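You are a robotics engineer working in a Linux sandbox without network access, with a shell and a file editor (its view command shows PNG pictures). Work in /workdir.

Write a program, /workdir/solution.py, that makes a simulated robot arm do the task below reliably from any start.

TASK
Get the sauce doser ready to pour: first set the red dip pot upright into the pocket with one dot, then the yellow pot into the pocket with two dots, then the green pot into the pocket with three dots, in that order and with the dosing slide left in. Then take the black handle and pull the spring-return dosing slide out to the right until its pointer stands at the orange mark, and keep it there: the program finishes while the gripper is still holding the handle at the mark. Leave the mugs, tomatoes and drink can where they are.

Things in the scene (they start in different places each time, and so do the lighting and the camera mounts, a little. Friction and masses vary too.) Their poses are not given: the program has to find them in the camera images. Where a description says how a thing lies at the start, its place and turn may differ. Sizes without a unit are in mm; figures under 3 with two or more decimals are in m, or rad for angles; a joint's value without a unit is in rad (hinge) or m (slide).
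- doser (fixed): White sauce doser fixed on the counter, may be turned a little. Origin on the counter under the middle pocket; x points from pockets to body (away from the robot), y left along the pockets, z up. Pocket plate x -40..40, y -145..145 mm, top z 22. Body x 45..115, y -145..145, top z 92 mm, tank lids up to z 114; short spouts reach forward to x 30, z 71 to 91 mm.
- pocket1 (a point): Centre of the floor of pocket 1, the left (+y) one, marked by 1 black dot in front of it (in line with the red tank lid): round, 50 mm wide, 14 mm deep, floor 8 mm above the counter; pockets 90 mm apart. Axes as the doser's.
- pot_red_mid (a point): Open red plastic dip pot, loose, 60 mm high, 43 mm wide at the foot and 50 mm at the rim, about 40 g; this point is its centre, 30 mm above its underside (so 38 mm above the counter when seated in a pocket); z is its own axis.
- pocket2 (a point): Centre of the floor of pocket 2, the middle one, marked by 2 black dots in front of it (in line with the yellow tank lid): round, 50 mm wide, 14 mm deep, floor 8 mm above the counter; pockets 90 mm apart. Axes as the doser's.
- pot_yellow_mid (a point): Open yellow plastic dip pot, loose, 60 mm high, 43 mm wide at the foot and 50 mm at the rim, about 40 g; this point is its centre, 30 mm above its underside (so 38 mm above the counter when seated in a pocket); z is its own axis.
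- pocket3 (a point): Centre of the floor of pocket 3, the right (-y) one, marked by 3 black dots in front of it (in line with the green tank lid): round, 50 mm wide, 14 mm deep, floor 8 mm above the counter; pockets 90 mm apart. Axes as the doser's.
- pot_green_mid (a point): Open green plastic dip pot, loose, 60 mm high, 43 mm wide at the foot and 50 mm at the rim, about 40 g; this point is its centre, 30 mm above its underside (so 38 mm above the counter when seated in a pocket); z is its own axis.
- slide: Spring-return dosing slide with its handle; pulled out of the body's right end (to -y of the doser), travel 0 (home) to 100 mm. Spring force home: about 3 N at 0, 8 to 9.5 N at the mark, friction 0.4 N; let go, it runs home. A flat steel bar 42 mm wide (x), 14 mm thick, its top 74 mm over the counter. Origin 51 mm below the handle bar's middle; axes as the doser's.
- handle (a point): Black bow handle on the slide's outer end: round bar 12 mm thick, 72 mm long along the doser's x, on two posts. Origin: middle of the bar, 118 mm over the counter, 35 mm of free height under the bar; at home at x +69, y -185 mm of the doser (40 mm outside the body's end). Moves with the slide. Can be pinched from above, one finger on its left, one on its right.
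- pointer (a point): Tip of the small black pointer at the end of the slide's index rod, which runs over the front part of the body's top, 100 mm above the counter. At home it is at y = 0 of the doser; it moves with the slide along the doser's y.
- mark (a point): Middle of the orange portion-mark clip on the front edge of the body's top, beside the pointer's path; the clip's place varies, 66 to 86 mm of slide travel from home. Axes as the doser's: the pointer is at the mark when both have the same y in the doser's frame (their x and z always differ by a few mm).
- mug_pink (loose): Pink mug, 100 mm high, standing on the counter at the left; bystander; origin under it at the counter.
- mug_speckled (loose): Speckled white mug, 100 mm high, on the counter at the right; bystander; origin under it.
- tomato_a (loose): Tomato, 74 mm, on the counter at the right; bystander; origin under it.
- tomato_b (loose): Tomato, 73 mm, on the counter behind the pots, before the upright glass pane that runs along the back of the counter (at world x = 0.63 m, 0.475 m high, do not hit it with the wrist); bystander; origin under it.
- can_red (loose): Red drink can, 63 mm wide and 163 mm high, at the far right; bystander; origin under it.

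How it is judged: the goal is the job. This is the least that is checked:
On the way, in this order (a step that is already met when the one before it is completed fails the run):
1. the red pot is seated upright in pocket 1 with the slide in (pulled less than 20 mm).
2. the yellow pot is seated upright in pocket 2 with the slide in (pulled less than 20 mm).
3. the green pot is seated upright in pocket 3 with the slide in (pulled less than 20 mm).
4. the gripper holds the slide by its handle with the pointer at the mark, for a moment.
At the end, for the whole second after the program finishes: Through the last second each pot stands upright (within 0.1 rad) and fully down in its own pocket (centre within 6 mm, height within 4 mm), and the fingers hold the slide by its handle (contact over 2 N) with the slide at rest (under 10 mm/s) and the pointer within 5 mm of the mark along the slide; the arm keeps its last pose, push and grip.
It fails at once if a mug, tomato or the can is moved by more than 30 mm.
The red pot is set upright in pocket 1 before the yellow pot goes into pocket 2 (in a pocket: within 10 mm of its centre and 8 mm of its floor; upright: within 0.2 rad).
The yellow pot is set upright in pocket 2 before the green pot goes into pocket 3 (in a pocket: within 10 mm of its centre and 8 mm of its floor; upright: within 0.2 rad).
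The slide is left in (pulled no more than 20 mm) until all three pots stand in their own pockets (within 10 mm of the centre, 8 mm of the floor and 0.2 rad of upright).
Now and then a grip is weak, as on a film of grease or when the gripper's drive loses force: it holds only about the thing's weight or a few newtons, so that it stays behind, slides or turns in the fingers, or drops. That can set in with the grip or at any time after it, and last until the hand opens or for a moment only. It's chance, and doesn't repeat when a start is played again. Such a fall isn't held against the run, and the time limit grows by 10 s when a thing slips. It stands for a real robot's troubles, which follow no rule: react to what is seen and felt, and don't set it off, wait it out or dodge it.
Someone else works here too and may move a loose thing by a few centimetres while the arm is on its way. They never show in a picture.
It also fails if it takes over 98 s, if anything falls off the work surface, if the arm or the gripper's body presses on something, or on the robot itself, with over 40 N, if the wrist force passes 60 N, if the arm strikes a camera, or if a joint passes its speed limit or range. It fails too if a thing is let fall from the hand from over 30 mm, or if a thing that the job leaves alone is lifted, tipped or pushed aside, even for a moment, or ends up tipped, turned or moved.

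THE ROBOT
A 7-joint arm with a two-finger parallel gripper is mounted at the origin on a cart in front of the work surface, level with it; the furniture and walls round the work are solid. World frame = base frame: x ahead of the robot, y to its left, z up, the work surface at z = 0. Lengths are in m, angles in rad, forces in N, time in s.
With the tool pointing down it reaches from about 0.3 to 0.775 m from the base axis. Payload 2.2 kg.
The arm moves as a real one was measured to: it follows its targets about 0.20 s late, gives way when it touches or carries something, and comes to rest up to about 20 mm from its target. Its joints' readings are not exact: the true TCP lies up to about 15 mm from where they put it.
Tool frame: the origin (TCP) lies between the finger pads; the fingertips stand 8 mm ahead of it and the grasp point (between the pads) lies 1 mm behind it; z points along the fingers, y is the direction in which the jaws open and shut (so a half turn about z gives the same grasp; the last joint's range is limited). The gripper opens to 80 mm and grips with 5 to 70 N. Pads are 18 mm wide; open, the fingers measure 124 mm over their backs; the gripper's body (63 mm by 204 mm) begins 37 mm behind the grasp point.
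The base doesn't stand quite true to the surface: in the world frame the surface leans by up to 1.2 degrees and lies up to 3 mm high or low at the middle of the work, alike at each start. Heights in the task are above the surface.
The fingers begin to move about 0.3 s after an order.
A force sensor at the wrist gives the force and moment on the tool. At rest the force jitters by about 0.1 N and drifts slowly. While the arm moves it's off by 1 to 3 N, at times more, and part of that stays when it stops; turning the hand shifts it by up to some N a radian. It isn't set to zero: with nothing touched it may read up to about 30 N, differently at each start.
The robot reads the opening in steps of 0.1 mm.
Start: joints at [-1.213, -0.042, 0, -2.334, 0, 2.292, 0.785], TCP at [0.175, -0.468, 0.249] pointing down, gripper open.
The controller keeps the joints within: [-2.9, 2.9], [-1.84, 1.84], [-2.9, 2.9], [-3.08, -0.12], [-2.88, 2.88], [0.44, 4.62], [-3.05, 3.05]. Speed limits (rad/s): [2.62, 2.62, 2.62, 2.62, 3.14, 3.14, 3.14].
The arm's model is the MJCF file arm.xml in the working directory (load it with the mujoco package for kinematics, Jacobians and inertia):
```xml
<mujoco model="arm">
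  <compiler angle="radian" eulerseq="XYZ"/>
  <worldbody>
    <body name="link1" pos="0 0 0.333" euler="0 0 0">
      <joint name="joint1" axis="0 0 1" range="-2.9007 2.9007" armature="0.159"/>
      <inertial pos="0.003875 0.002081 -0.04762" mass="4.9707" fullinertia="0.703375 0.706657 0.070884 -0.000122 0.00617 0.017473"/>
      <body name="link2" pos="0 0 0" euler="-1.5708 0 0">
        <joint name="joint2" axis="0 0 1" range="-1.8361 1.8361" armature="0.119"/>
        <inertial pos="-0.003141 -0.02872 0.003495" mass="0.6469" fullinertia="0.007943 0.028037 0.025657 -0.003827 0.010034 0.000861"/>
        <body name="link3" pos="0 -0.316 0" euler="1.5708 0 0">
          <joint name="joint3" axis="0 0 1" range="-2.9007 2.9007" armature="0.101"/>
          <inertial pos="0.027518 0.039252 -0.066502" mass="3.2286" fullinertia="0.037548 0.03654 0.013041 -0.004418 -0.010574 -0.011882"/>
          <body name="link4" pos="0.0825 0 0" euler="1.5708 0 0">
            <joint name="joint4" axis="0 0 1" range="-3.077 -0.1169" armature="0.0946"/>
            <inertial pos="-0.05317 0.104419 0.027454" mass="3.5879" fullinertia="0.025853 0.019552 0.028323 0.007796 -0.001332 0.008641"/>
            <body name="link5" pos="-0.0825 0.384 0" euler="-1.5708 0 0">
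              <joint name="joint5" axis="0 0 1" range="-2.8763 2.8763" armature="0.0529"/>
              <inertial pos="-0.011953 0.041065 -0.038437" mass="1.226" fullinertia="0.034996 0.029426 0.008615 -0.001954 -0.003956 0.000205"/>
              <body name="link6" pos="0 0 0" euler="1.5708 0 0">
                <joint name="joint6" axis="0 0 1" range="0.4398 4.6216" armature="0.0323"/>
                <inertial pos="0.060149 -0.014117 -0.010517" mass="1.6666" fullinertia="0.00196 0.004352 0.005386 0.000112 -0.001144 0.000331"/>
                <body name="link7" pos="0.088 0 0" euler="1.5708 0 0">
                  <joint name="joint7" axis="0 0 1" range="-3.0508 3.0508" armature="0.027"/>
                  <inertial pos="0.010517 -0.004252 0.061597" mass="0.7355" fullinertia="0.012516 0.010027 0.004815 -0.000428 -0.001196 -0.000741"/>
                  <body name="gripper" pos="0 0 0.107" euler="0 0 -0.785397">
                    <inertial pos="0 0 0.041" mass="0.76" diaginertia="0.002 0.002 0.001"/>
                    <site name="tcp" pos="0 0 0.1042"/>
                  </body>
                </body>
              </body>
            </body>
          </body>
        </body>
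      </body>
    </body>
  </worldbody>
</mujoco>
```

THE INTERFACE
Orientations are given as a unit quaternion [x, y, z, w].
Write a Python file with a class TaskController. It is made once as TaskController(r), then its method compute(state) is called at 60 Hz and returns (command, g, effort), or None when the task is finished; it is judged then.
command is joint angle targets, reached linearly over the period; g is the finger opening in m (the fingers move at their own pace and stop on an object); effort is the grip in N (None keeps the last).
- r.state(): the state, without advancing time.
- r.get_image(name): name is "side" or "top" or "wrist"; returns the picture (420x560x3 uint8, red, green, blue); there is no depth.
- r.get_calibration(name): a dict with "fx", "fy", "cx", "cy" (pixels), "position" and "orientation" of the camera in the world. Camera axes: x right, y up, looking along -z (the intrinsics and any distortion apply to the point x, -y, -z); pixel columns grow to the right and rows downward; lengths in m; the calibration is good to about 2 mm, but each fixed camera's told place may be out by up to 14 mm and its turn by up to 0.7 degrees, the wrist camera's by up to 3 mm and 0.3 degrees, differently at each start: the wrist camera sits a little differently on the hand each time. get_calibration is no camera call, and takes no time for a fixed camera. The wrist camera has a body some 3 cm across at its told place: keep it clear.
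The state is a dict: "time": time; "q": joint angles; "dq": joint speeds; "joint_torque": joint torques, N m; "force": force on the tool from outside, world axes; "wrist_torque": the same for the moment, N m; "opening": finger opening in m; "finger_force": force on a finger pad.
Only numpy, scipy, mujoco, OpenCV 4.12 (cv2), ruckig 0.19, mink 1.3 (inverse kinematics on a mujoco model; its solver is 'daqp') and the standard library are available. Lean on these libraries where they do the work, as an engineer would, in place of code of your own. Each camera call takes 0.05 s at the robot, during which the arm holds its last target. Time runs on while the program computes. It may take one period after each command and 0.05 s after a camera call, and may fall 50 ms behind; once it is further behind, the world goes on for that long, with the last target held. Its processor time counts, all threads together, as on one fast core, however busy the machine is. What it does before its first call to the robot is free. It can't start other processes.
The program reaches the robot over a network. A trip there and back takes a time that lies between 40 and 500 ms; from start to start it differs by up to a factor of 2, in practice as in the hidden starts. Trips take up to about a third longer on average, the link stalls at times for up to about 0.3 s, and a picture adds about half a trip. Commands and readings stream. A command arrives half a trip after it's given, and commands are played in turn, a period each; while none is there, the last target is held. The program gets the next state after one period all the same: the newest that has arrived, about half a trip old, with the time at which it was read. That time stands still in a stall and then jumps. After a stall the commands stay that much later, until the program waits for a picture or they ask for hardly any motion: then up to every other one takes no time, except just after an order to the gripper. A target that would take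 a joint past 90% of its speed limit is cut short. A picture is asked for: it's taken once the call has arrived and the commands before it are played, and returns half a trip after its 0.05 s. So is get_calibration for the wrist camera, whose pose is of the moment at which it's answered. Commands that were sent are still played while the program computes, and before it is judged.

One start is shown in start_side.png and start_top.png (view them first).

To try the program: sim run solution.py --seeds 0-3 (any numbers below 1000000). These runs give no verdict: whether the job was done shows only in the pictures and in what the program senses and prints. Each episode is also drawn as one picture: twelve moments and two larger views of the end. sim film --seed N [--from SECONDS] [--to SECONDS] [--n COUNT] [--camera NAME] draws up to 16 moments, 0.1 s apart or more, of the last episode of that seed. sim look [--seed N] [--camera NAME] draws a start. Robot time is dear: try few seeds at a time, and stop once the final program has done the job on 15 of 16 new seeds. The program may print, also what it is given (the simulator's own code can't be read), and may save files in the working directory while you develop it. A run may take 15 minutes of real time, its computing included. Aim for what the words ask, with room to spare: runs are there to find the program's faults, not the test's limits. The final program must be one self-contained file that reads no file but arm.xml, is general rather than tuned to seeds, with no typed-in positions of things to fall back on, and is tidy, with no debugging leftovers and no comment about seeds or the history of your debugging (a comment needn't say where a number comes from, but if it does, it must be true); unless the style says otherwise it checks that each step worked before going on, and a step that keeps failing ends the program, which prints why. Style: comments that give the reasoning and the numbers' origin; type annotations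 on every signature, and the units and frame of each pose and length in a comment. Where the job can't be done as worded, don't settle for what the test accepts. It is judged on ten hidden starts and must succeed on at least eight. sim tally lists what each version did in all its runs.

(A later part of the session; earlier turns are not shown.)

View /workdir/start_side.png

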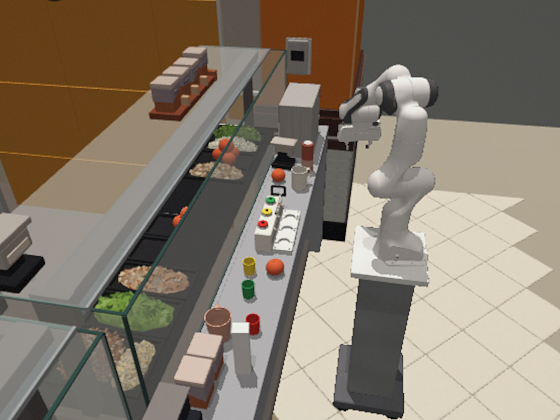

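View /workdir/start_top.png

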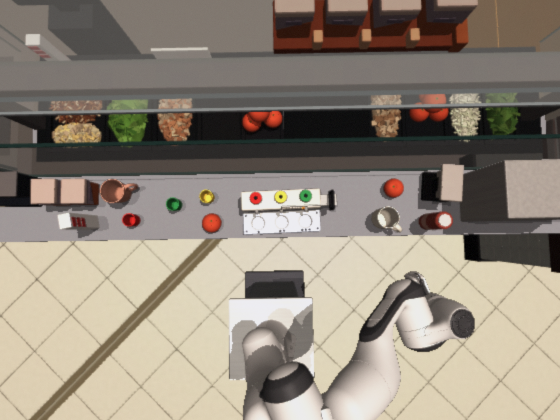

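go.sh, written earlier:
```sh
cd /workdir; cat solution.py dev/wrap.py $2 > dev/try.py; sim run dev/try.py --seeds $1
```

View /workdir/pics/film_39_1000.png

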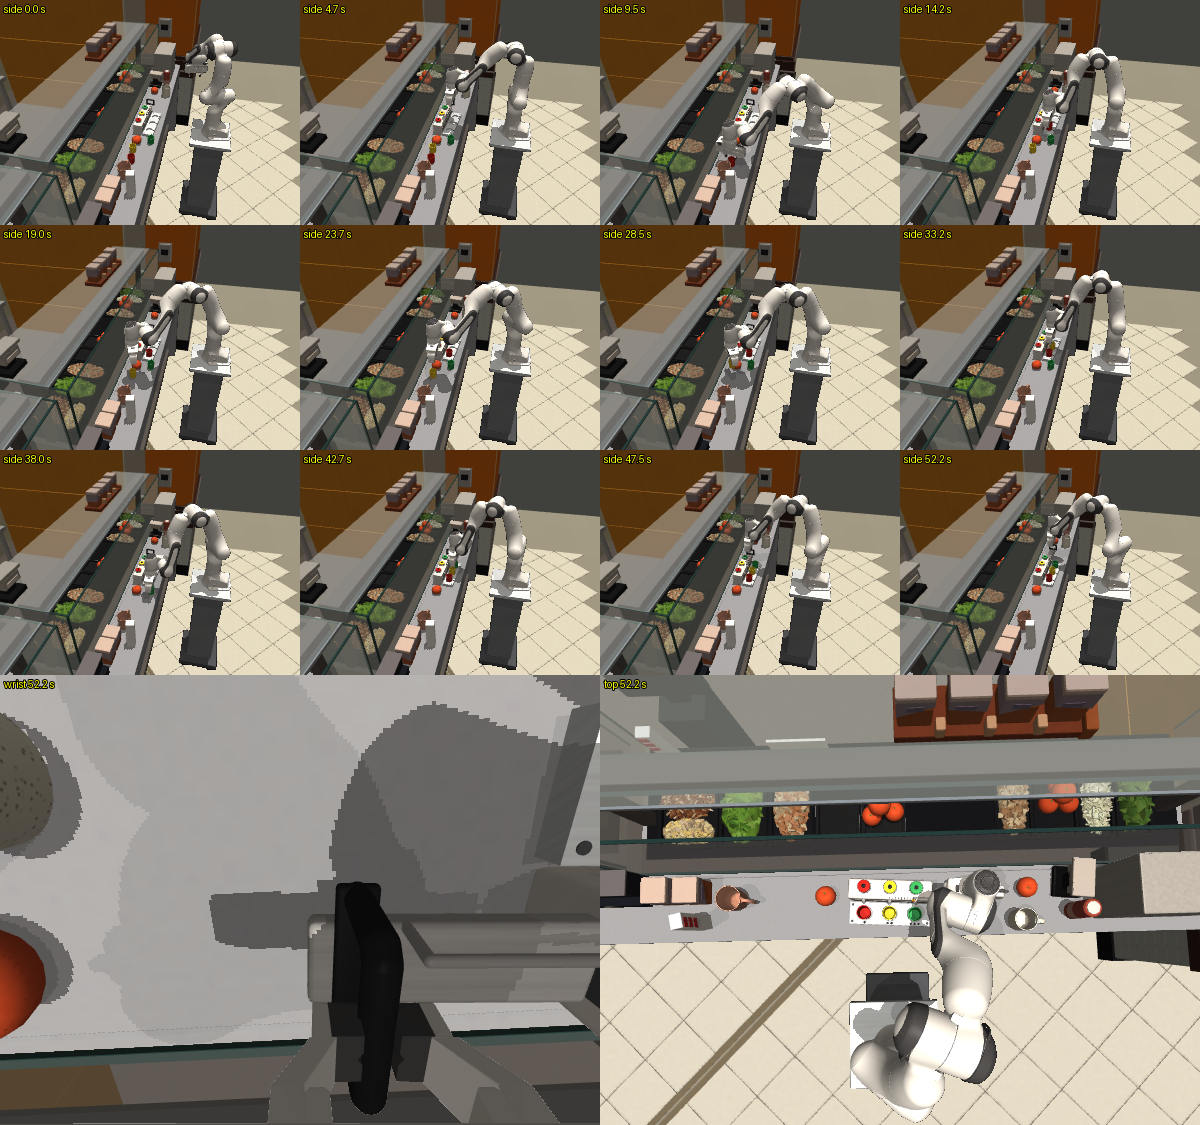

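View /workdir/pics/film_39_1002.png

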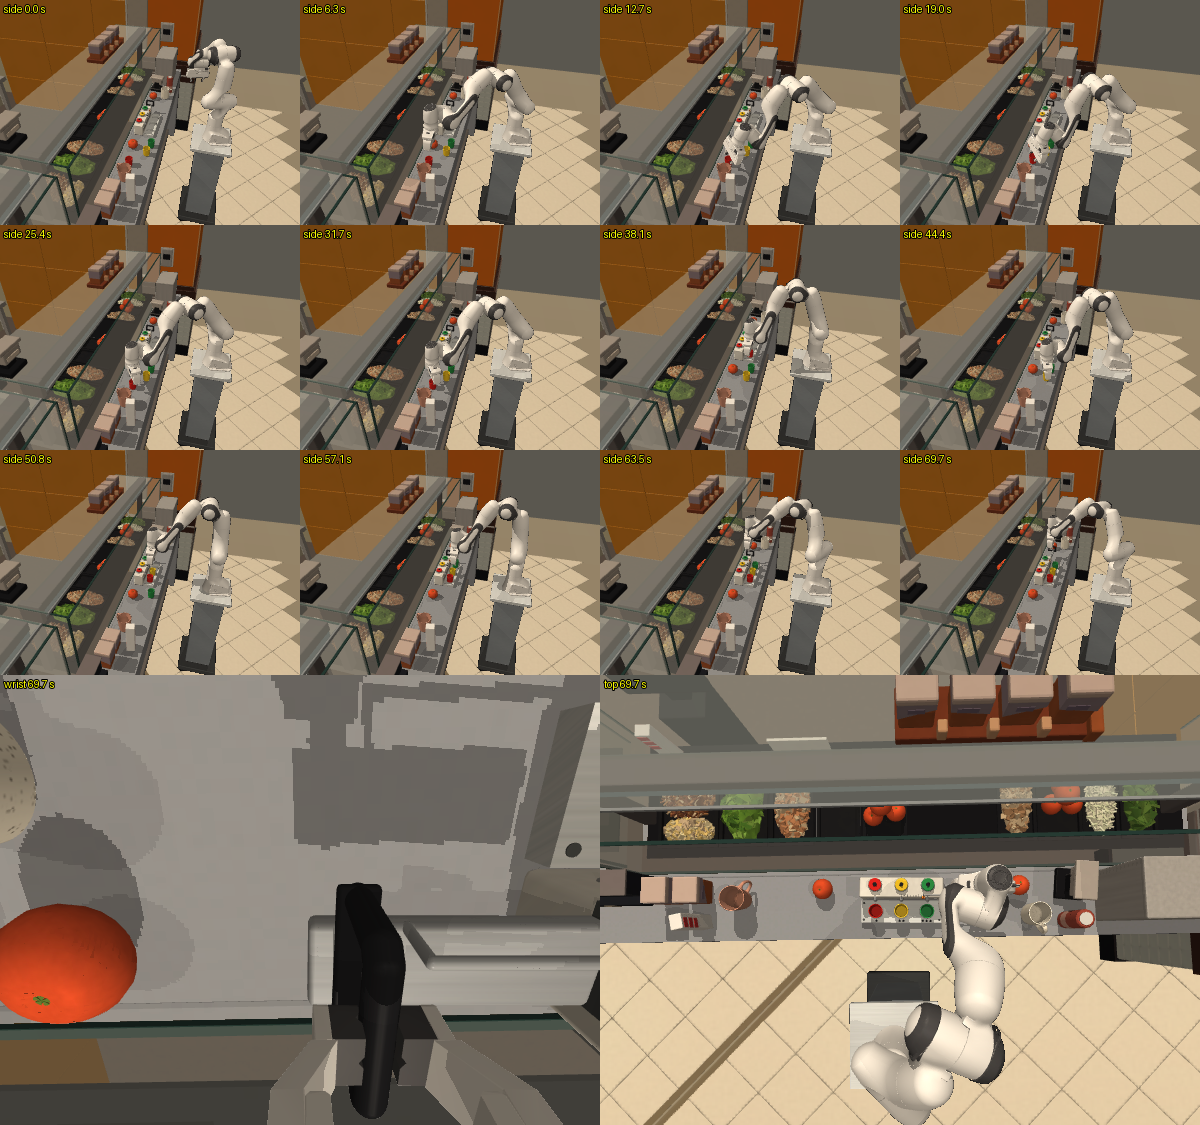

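```bash
cd /workdir && sim run solution.py --seeds 1004-1009 2>&1 | grep -v "is seated"
```

```text
seed 1004: ran (47.77 s, 0.54 s of it while the program computed)
  peaks (forces smoothed over 0.04 s; joint_speed as a share of its limit): {'wrist_N': 8.45, 'joint_speed': 0.6}; upsets: ['pot_red was moved 32 mm at 5.9 s']
  printed:
     10.7 s  red pot gripped with 39 mm of room
     21.8 s  yellow pot gripped with 16 mm of room
     33.7 s  green pot gripped with 20 mm of room
     41.5 s  mark at 69.1 mm of travel
     46.4 s  slide +0.9 mm short of the mark, pulling 8.7 N
     46.4 s  done: holding the slide at the mark
seed 1005: ran (46.81 s, 0.53 s of it while the program computed)
  peaks (forces smoothed over 0.04 s; joint_speed as a share of its limit): {'wrist_N': 9.31, 'joint_speed': 0.61}
  printed:
      9.6 s  red pot gripped with 13 mm of room
     20.7 s  yellow pot gripped with 17 mm of room
     32.4 s  green pot gripped with 7 mm of room
     40.3 s  mark at 66.6 mm of travel
     45.5 s  slide +0.5 mm short of the mark, pulling 8.4 N
     45.5 s  done: holding the slide at the mark
seed 1006: ran (54.08 s, 0.65 s of it while the program computed)
  peaks (forces smoothed over 0.04 s; joint_speed as a share of its limit): {'wrist_N': 9.65, 'joint_speed': 0.6}; upsets: ['pot_red was moved 27 mm at 5.8 s']
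  printed:
     10.2 s  red pot gripped with 32 mm of room
     11.3 s  seating the red pot: the grip gave way
     16.5 s  red pot gripped with 32 mm of room
     27.4 s  yellow pot gripped with 38 mm of room
     39.2 s  green pot gripped with 16 mm of room
     46.8 s  mark at 79.5 mm of travel
     52.1 s  slide +2.4 mm short of the mark, pulling 9.0 N
     52.7 s  slide +0.3 mm short of the mark, pulling 9.3 N
     52.7 s  done: holding the slide at the mark
seed 1007: ran (44.37 s, 0.42 s of it while the program computed)
  peaks (forces smoothed over 0.04 s; joint_speed as a share of its limit): {'wrist_N': 8.36, 'joint_speed': 0.6}; upsets: ['pot_red was moved 19 mm at 4.9 s']
  printed:
      9.2 s  red pot gripped with 17 mm of room
     19.7 s  yellow pot gripped with 17 mm of room
     31.1 s  green pot gripped with 8 mm of room
     38.2 s  mark at 68.0 mm of travel
     43.0 s  slide +0.4 mm short of the mark, pulling 8.0 N
     43.0 s  done: holding the slide at the mark
seed 1008: ran (48.48 s, 0.47 s of it while the program computed)
  peaks (forces smoothed over 0.04 s; joint_speed as a share of its limit): {'wrist_N': 8.47, 'joint_speed': 0.61}; upsets: ['pot_red was moved 19 mm at 5.2 s']
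  printed:
     10.1 s  red pot gripped with 11 mm of room
     21.7 s  yellow pot gripped with 18 mm of room
     34.3 s  green pot gripped with 39 mm of room
     42.0 s  mark at 69.1 mm of travel
     47.1 s  slide +0.8 mm short of the mark, pulling 8.7 N
     47.1 s  done: holding the slide at the mark
seed 1009: ran (44.28 s, 0.48 s of it while the program computed)
  peaks (forces smoothed over 0.04 s; joint_speed as a share of its limit): {'wrist_N': 7.14, 'joint_speed': 0.6}; upsets: ['pot_red was moved 32 mm at 5.4 s']
  printed:
      9.7 s  red pot gripped with 39 mm of room
     21.0 s  yellow pot gripped with 16 mm of room
     33.4 s  green pot gripped with 30 mm of room
     41.3 s  mark at 73.8 mm of travel
     42.9 s  stopping: a tomato stands in the slide's path, and must not be moved
seed 1004 drawn, picture: /workdir/pics/film_45_1004.png
seed 1005 drawn, picture: /workdir/pics/film_45_1005.png
seed 1006 drawn, picture: /workdir/pics/film_45_1006.png
seed 1007 drawn, picture: /workdir/pics/film_45_1007.png
seed 1008 drawn, picture: /workdir/pics/film_45_1008.png
seed 1009 drawn, picture: /workdir/pics/film_45_1009.png
6 run
```

View /workdir/pics/film_45_1009.png

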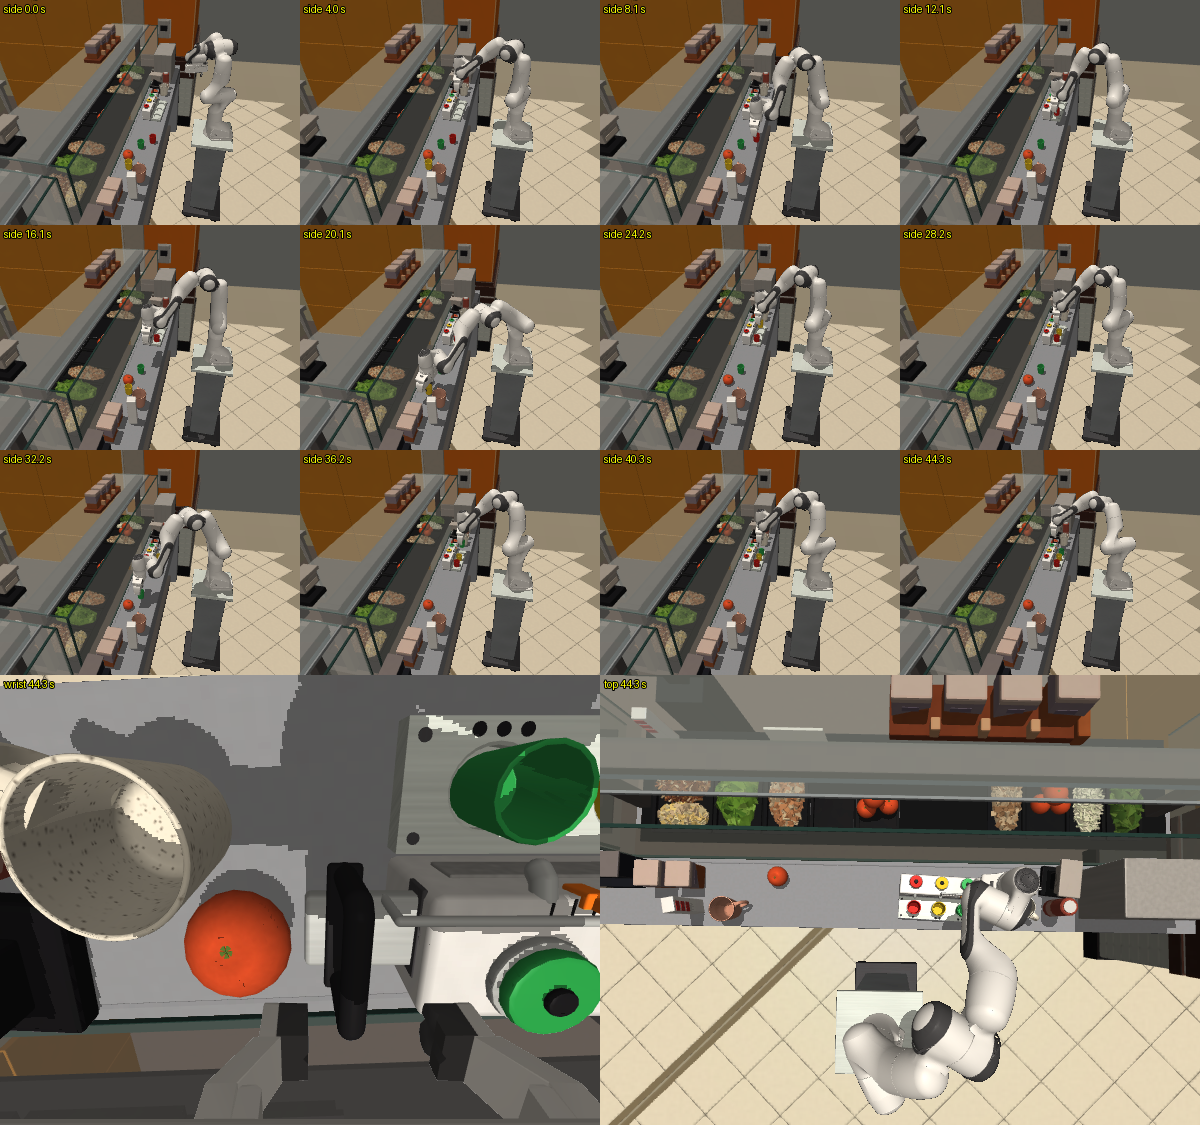

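```bash
cd /workdir && sim run solution.py --seeds 1010-1015 2>&1
```

```text
seed 1010: ran (56.9 s, 0.44 s of it while the program computed)
  peaks (forces smoothed over 0.04 s; joint_speed as a share of its limit): {'wrist_N': 8.94, 'joint_speed': 0.6}
  printed:
      9.7 s  red pot gripped with 25 mm of room
     15.3 s  red pot is seated, 0.6 mm off centre
     21.0 s  yellow pot gripped with 10 mm of room
     24.6 s  yellow pot stood in the open
     30.2 s  yellow pot gripped with 21 mm of room
     37.3 s  yellow pot is seated, 0.9 mm off centre
     42.5 s  green pot gripped with 24 mm of room
     48.8 s  green pot is seated, 0.5 mm off centre
     49.9 s  red pot is seated, 0.6 mm off centre
     49.9 s  yellow pot is seated, 0.7 mm off centre
     49.9 s  green pot is seated, 0.7 mm off centre
     49.9 s  mark at 70.9 mm of travel
     55.0 s  slide +1.0 mm short of the mark, pulling 8.8 N
     55.5 s  slide -0.0 mm short of the mark, pulling 8.6 N
     55.5 s  done: holding the slide at the mark
seed 1011: ran (52.42 s, 0.52 s of it while the program computed)
  peaks (forces smoothed over 0.04 s; joint_speed as a share of its limit): {'wrist_N': 9.52, 'joint_speed': 0.6}; upsets: ['pot_red was moved 32 mm at 6.1 s']
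  printed:
     10.6 s  red pot gripped with 33 mm of room
     16.7 s  red pot is seated, 0.8 mm off centre
     21.7 s  yellow pot gripped with 38 mm of room
     22.7 s  seating the yellow pot: the grip gave way
     27.3 s  yellow pot gripped with 38 mm of room
     32.9 s  yellow pot is seated, 0.9 mm off centre
     38.3 s  green pot gripped with 39 mm of room
     44.5 s  green pot is seated, 0.9 mm off centre
     45.5 s  red pot is seated, 0.5 mm off centre
     45.5 s  yellow pot is seated, 0.6 mm off centre
     45.5 s  green pot is seated, 0.9 mm off centre
     45.5 s  mark at 78.3 mm of travel
     50.5 s  slide +2.1 mm short of the mark, pulling 9.0 N
     51.1 s  slide +0.4 mm short of the mark, pulling 9.3 N
     51.1 s  done: holding the slide at the mark
seed 1012: ran (45.58 s, 0.45 s of it while the program computed)
  peaks (forces smoothed over 0.04 s; joint_speed as a share of its limit): {'wrist_N': 9.08, 'joint_speed': 0.6}
  printed:
      9.2 s  red pot gripped with 26 mm of room
     14.1 s  red pot is seated, 0.9 mm off centre
     19.2 s  yellow pot gripped with 33 mm of room
     25.1 s  yellow pot is seated, 1.0 mm off centre
     31.1 s  green pot gripped with 19 mm of room
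     37.8 s  green pot is seated, 1.1 mm off centre
     38.8 s  red pot is seated, 0.9 mm off centre
     38.8 s  yellow pot is seated, 0.8 mm off centre
     38.8 s  green pot is seated, 1.2 mm off centre
     38.8 s  mark at 72.7 mm of travel
     43.7 s  slide +1.3 mm short of the mark, pulling 8.7 N
     44.3 s  slide +0.2 mm short of the mark, pulling 9.1 N
     44.3 s  done: holding the slide at the mark
seed 1013: ran (57.23 s, 0.61 s of it while the program computed)
  peaks (forces smoothed over 0.04 s; joint_speed as a share of its limit): {'wrist_N': 9.79, 'joint_speed': 0.6}; upsets: ['pot_red was moved 30 mm at 6.4 s']
  printed:
     10.6 s  red pot gripped with 39 mm of room
     14.0 s  seating the red pot: the grip gave way
     19.3 s  red pot gripped with 39 mm of room
     25.5 s  red pot is seated, 0.8 mm off centre
     30.5 s  yellow pot gripped with 11 mm of room
     36.4 s  yellow pot is seated, 1.0 mm off centre
     42.2 s  green pot gripped with 22 mm of room
     48.9 s  green pot is seated, 1.2 mm off centre
     50.0 s  red pot is seated, 0.1 mm off centre
     50.0 s  yellow pot is seated, 0.6 mm off centre
     50.0 s  green pot is seated, 1.5 mm off centre
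     50.0 s  mark at 81.2 mm of travel
     55.3 s  slide +2.4 mm short of the mark, pulling 9.6 N
     55.9 s  slide +0.4 mm short of the mark, pulling 9.8 N
     55.9 s  done: holding the slide at the mark
seed 1014: ran (43.62 s, 0.47 s of it while the program computed)
  peaks (forces smoothed over 0.04 s; joint_speed as a share of its limit): {'wrist_N': 6.23, 'joint_speed': 0.6}
  printed:
     10.6 s  red pot gripped with 15 mm of room
     16.9 s  red pot is seated, 0.5 mm off centre
     22.1 s  yellow pot gripped with 31 mm of room
     28.3 s  yellow pot is seated, 0.5 mm off centre
     33.4 s  green pot gripped with 16 mm of room
     39.6 s  green pot is seated, 0.8 mm off centre
     40.6 s  red pot is seated, 0.1 mm off centre
     40.6 s  yellow pot is seated, 0.2 mm off centre
     40.6 s  green pot is seated, 1.1 mm off centre
     40.6 s  mark at 81.3 mm of travel
     42.3 s  stopping: a tomato stands in the slide's path, and must not be moved
seed 1015: ran (57.43 s, 0.49 s of it while the program computed)
  peaks (forces smoothed over 0.04 s; joint_speed as a share of its limit): {'wrist_N': 9.95, 'joint_speed': 0.6}; upsets: ['pot_red was moved 29 mm at 6.2 s']
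  printed:
     10.9 s  red pot gripped with 31 mm of room
     17.2 s  red pot is seated, 1.0 mm off centre
     22.3 s  yellow pot gripped with 11 mm of room
     25.6 s  yellow pot stood in the open
     31.1 s  yellow pot gripped with 17 mm of room
     36.8 s  yellow pot is seated, 1.1 mm off centre
     42.4 s  green pot gripped with 39 mm of room
     49.0 s  green pot is seated, 0.9 mm off centre
     50.1 s  red pot is seated, 1.0 mm off centre
     50.1 s  yellow pot is seated, 0.5 mm off centre
     50.1 s  green pot is seated, 1.0 mm off centre
     50.1 s  mark at 83.3 mm of travel
     55.4 s  slide +2.8 mm short of the mark, pulling 9.3 N
     56.1 s  slide +0.2 mm short of the mark, pulling 9.3 N
     56.1 s  done: holding the slide at the mark
seed 1010 drawn, picture: /workdir/pics/film_51_1010.png
seed 1011 drawn, picture: /workdir/pics/film_51_1011.png
seed 1012 drawn, picture: /workdir/pics/film_51_1012.png
seed 1013 drawn, picture: /workdir/pics/film_51_1013.png
seed 1014 drawn, picture: /workdir/pics/film_51_1014.png
seed 1015 drawn, picture: /workdir/pics/film_51_1015.png
6 run
```

View /workdir/pics/film_51_1014.png

```bash
cd /workdir && ls dev dev/runs | head -100; cat dev/go.sh; cat dev/wrap.py; sim tally
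```

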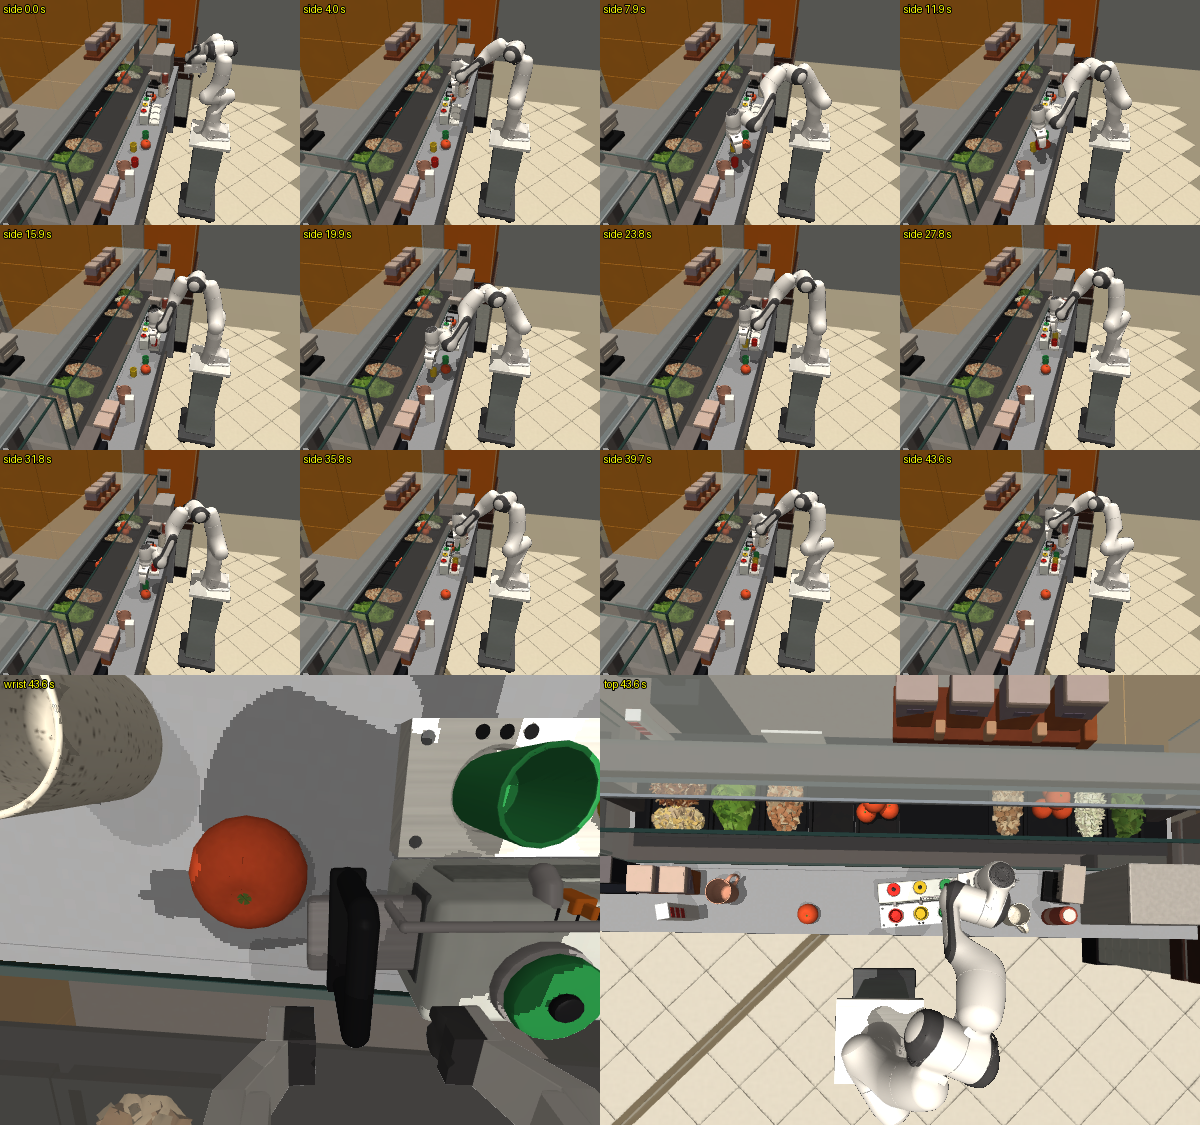

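```text
dev:
arm_part.py
cal.py
clear.py
clear2.py
geo.py
geo2.py
geo3.py
go.sh
id.py
id2.py
ik.py
lying.py
margins.py
mug.py
p0.pkl
p0.py
p1.py
p1_218.pkl
p1_722.pkl
p2.pkl
p2.py
p3.py
p3_1635.pkl
p3_336.pkl
p3_662.pkl
plot.py
roll.py
roll_223.png
runs
seat.py
shape.py
shape2.py
show.py
tom.py
tom2.py
topple.py
tops
tops.pkl
tops.py
tops2.py
tops3.py
try.py
vis_part.py
wrap.py

dev/runs:
10560.pkl
16357.pkl
18766.pkl
1912.pkl
2189.pkl
223.pkl
2364.pkl
3362.pkl
3372.pkl
4629.pkl
537.pkl
6565.pkl
6627.pkl
711.pkl
7225.pkl
7394.pkl
8086.pkl
890.pkl
cd /workdir; cat solution.py dev/wrap.py $2 > dev/try.py; sim run dev/try.py --seeds $1

import pickle, os
_Base=TaskController
class TaskController(_Base):
    def __init__(s,r):
        s.log=[]; s.ims=[]; super().__init__(r); s.id=int(abs(s.state['force'][0])*1000); print('id',s.id,'delay',s.delay)
    def look(s,*a,**k):
        v=yield from super().look(*a,**k)
        s.ims.append(dict(st=s.state,im=v.image,lens=v.lens,pos=v.position,axes=v.axes,tcp=s.tcp(),pose=s.pose.copy(),doser=s.doser.copy(),err=s.wrist.error.copy(),things={n:(t.centre.copy(),t.axis.copy()) for n,t in s.things.items()},head=s.mug_heading)); return v
    def see_held(s,*a,**k):
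        h=yield from super().see_held(*a,**k); return h
    def compute(s,st):
        w=.3<st['finger_force']<10 and s.opening==0
        s.wk=getattr(s,'wk',0)+1 if w else 0
        if s.wk==4: print('   WEAK at',st['time'],s.tcp()[0].round(3),st['finger_force'])
        try: c=super().compute(st)
        except Exception:
            import traceback; print(traceback.format_exc()); c=None
        if c is None: pickle.dump(dict(log=s.log,ims=s.ims),open('dev/runs/%d.pkl'%s.id,'wb'))
        else: s.log.append((st,c[0],s.pose.copy(),s.tcp()[0],c[1]))
        return c
version 1, dev/p0.py: 2 runs, on seeds 0-1; peak wrist force 0 N, highest fall 0 mm, largest shift of a thing to be left alone 0 mm
version 2, dev/p1.py: 2 runs, on seeds 0-1; peak wrist force 1 N, highest fall 0 mm, largest shift of a thing to be left alone 0 mm
version 3, dev/p2.py: 1 runs, on seeds 2; peak wrist force 1 N, highest fall 0 mm, largest shift of a thing to be left alone 1 mm
version 4, dev/p3.py: 3 runs, on seeds 3-5; peak wrist force 2 N, highest fall 0 mm, largest shift of a thing to be left alone 2 mm
version 5, dev/try.py: 4 runs, on seeds 0-3; peak wrist force 35 N, highest fall 2 mm, largest shift of a thing to be left alone 1 mm
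version 6, dev/try.py: 4 runs, on seeds 2-5; peak wrist force 12 N, highest fall 0 mm, largest shift of a thing to be left alone 2 mm
version 7, dev/try.py: 8 runs, on seeds 103,107,130,147-148,151,165,179; peak wrist force 60 N, highest fall 3 mm, largest shift of a thing to be left alone 30 mm
version 8, dev/try.py: 3 runs, on seeds 121,127-128; peak wrist force 16 N, highest fall 0 mm, largest shift of a thing to be left alone 2 mm
version 9, dev/try.py: 4 runs, on seeds 1,3,5,9; peak wrist force 7 N, highest fall 0 mm, largest shift of a thing to be left alone 2 mm
version 10, dev/try.py: 3 runs, on seeds 1,3,5; peak wrist force 8 N, highest fall 1 mm, largest shift of a thing to be left alone 2 mm
version 11, dev/try.py: 1 runs, on seeds 8; peak wrist force 10 N, highest fall 0 mm, largest shift of a thing to be left alone 0 mm
version 12, solution.py as it stands: 16 runs, on seeds 1000-1015; peak wrist force 10 N, highest fall 2 mm, largest shift of a thing to be left alone 2 mm
```

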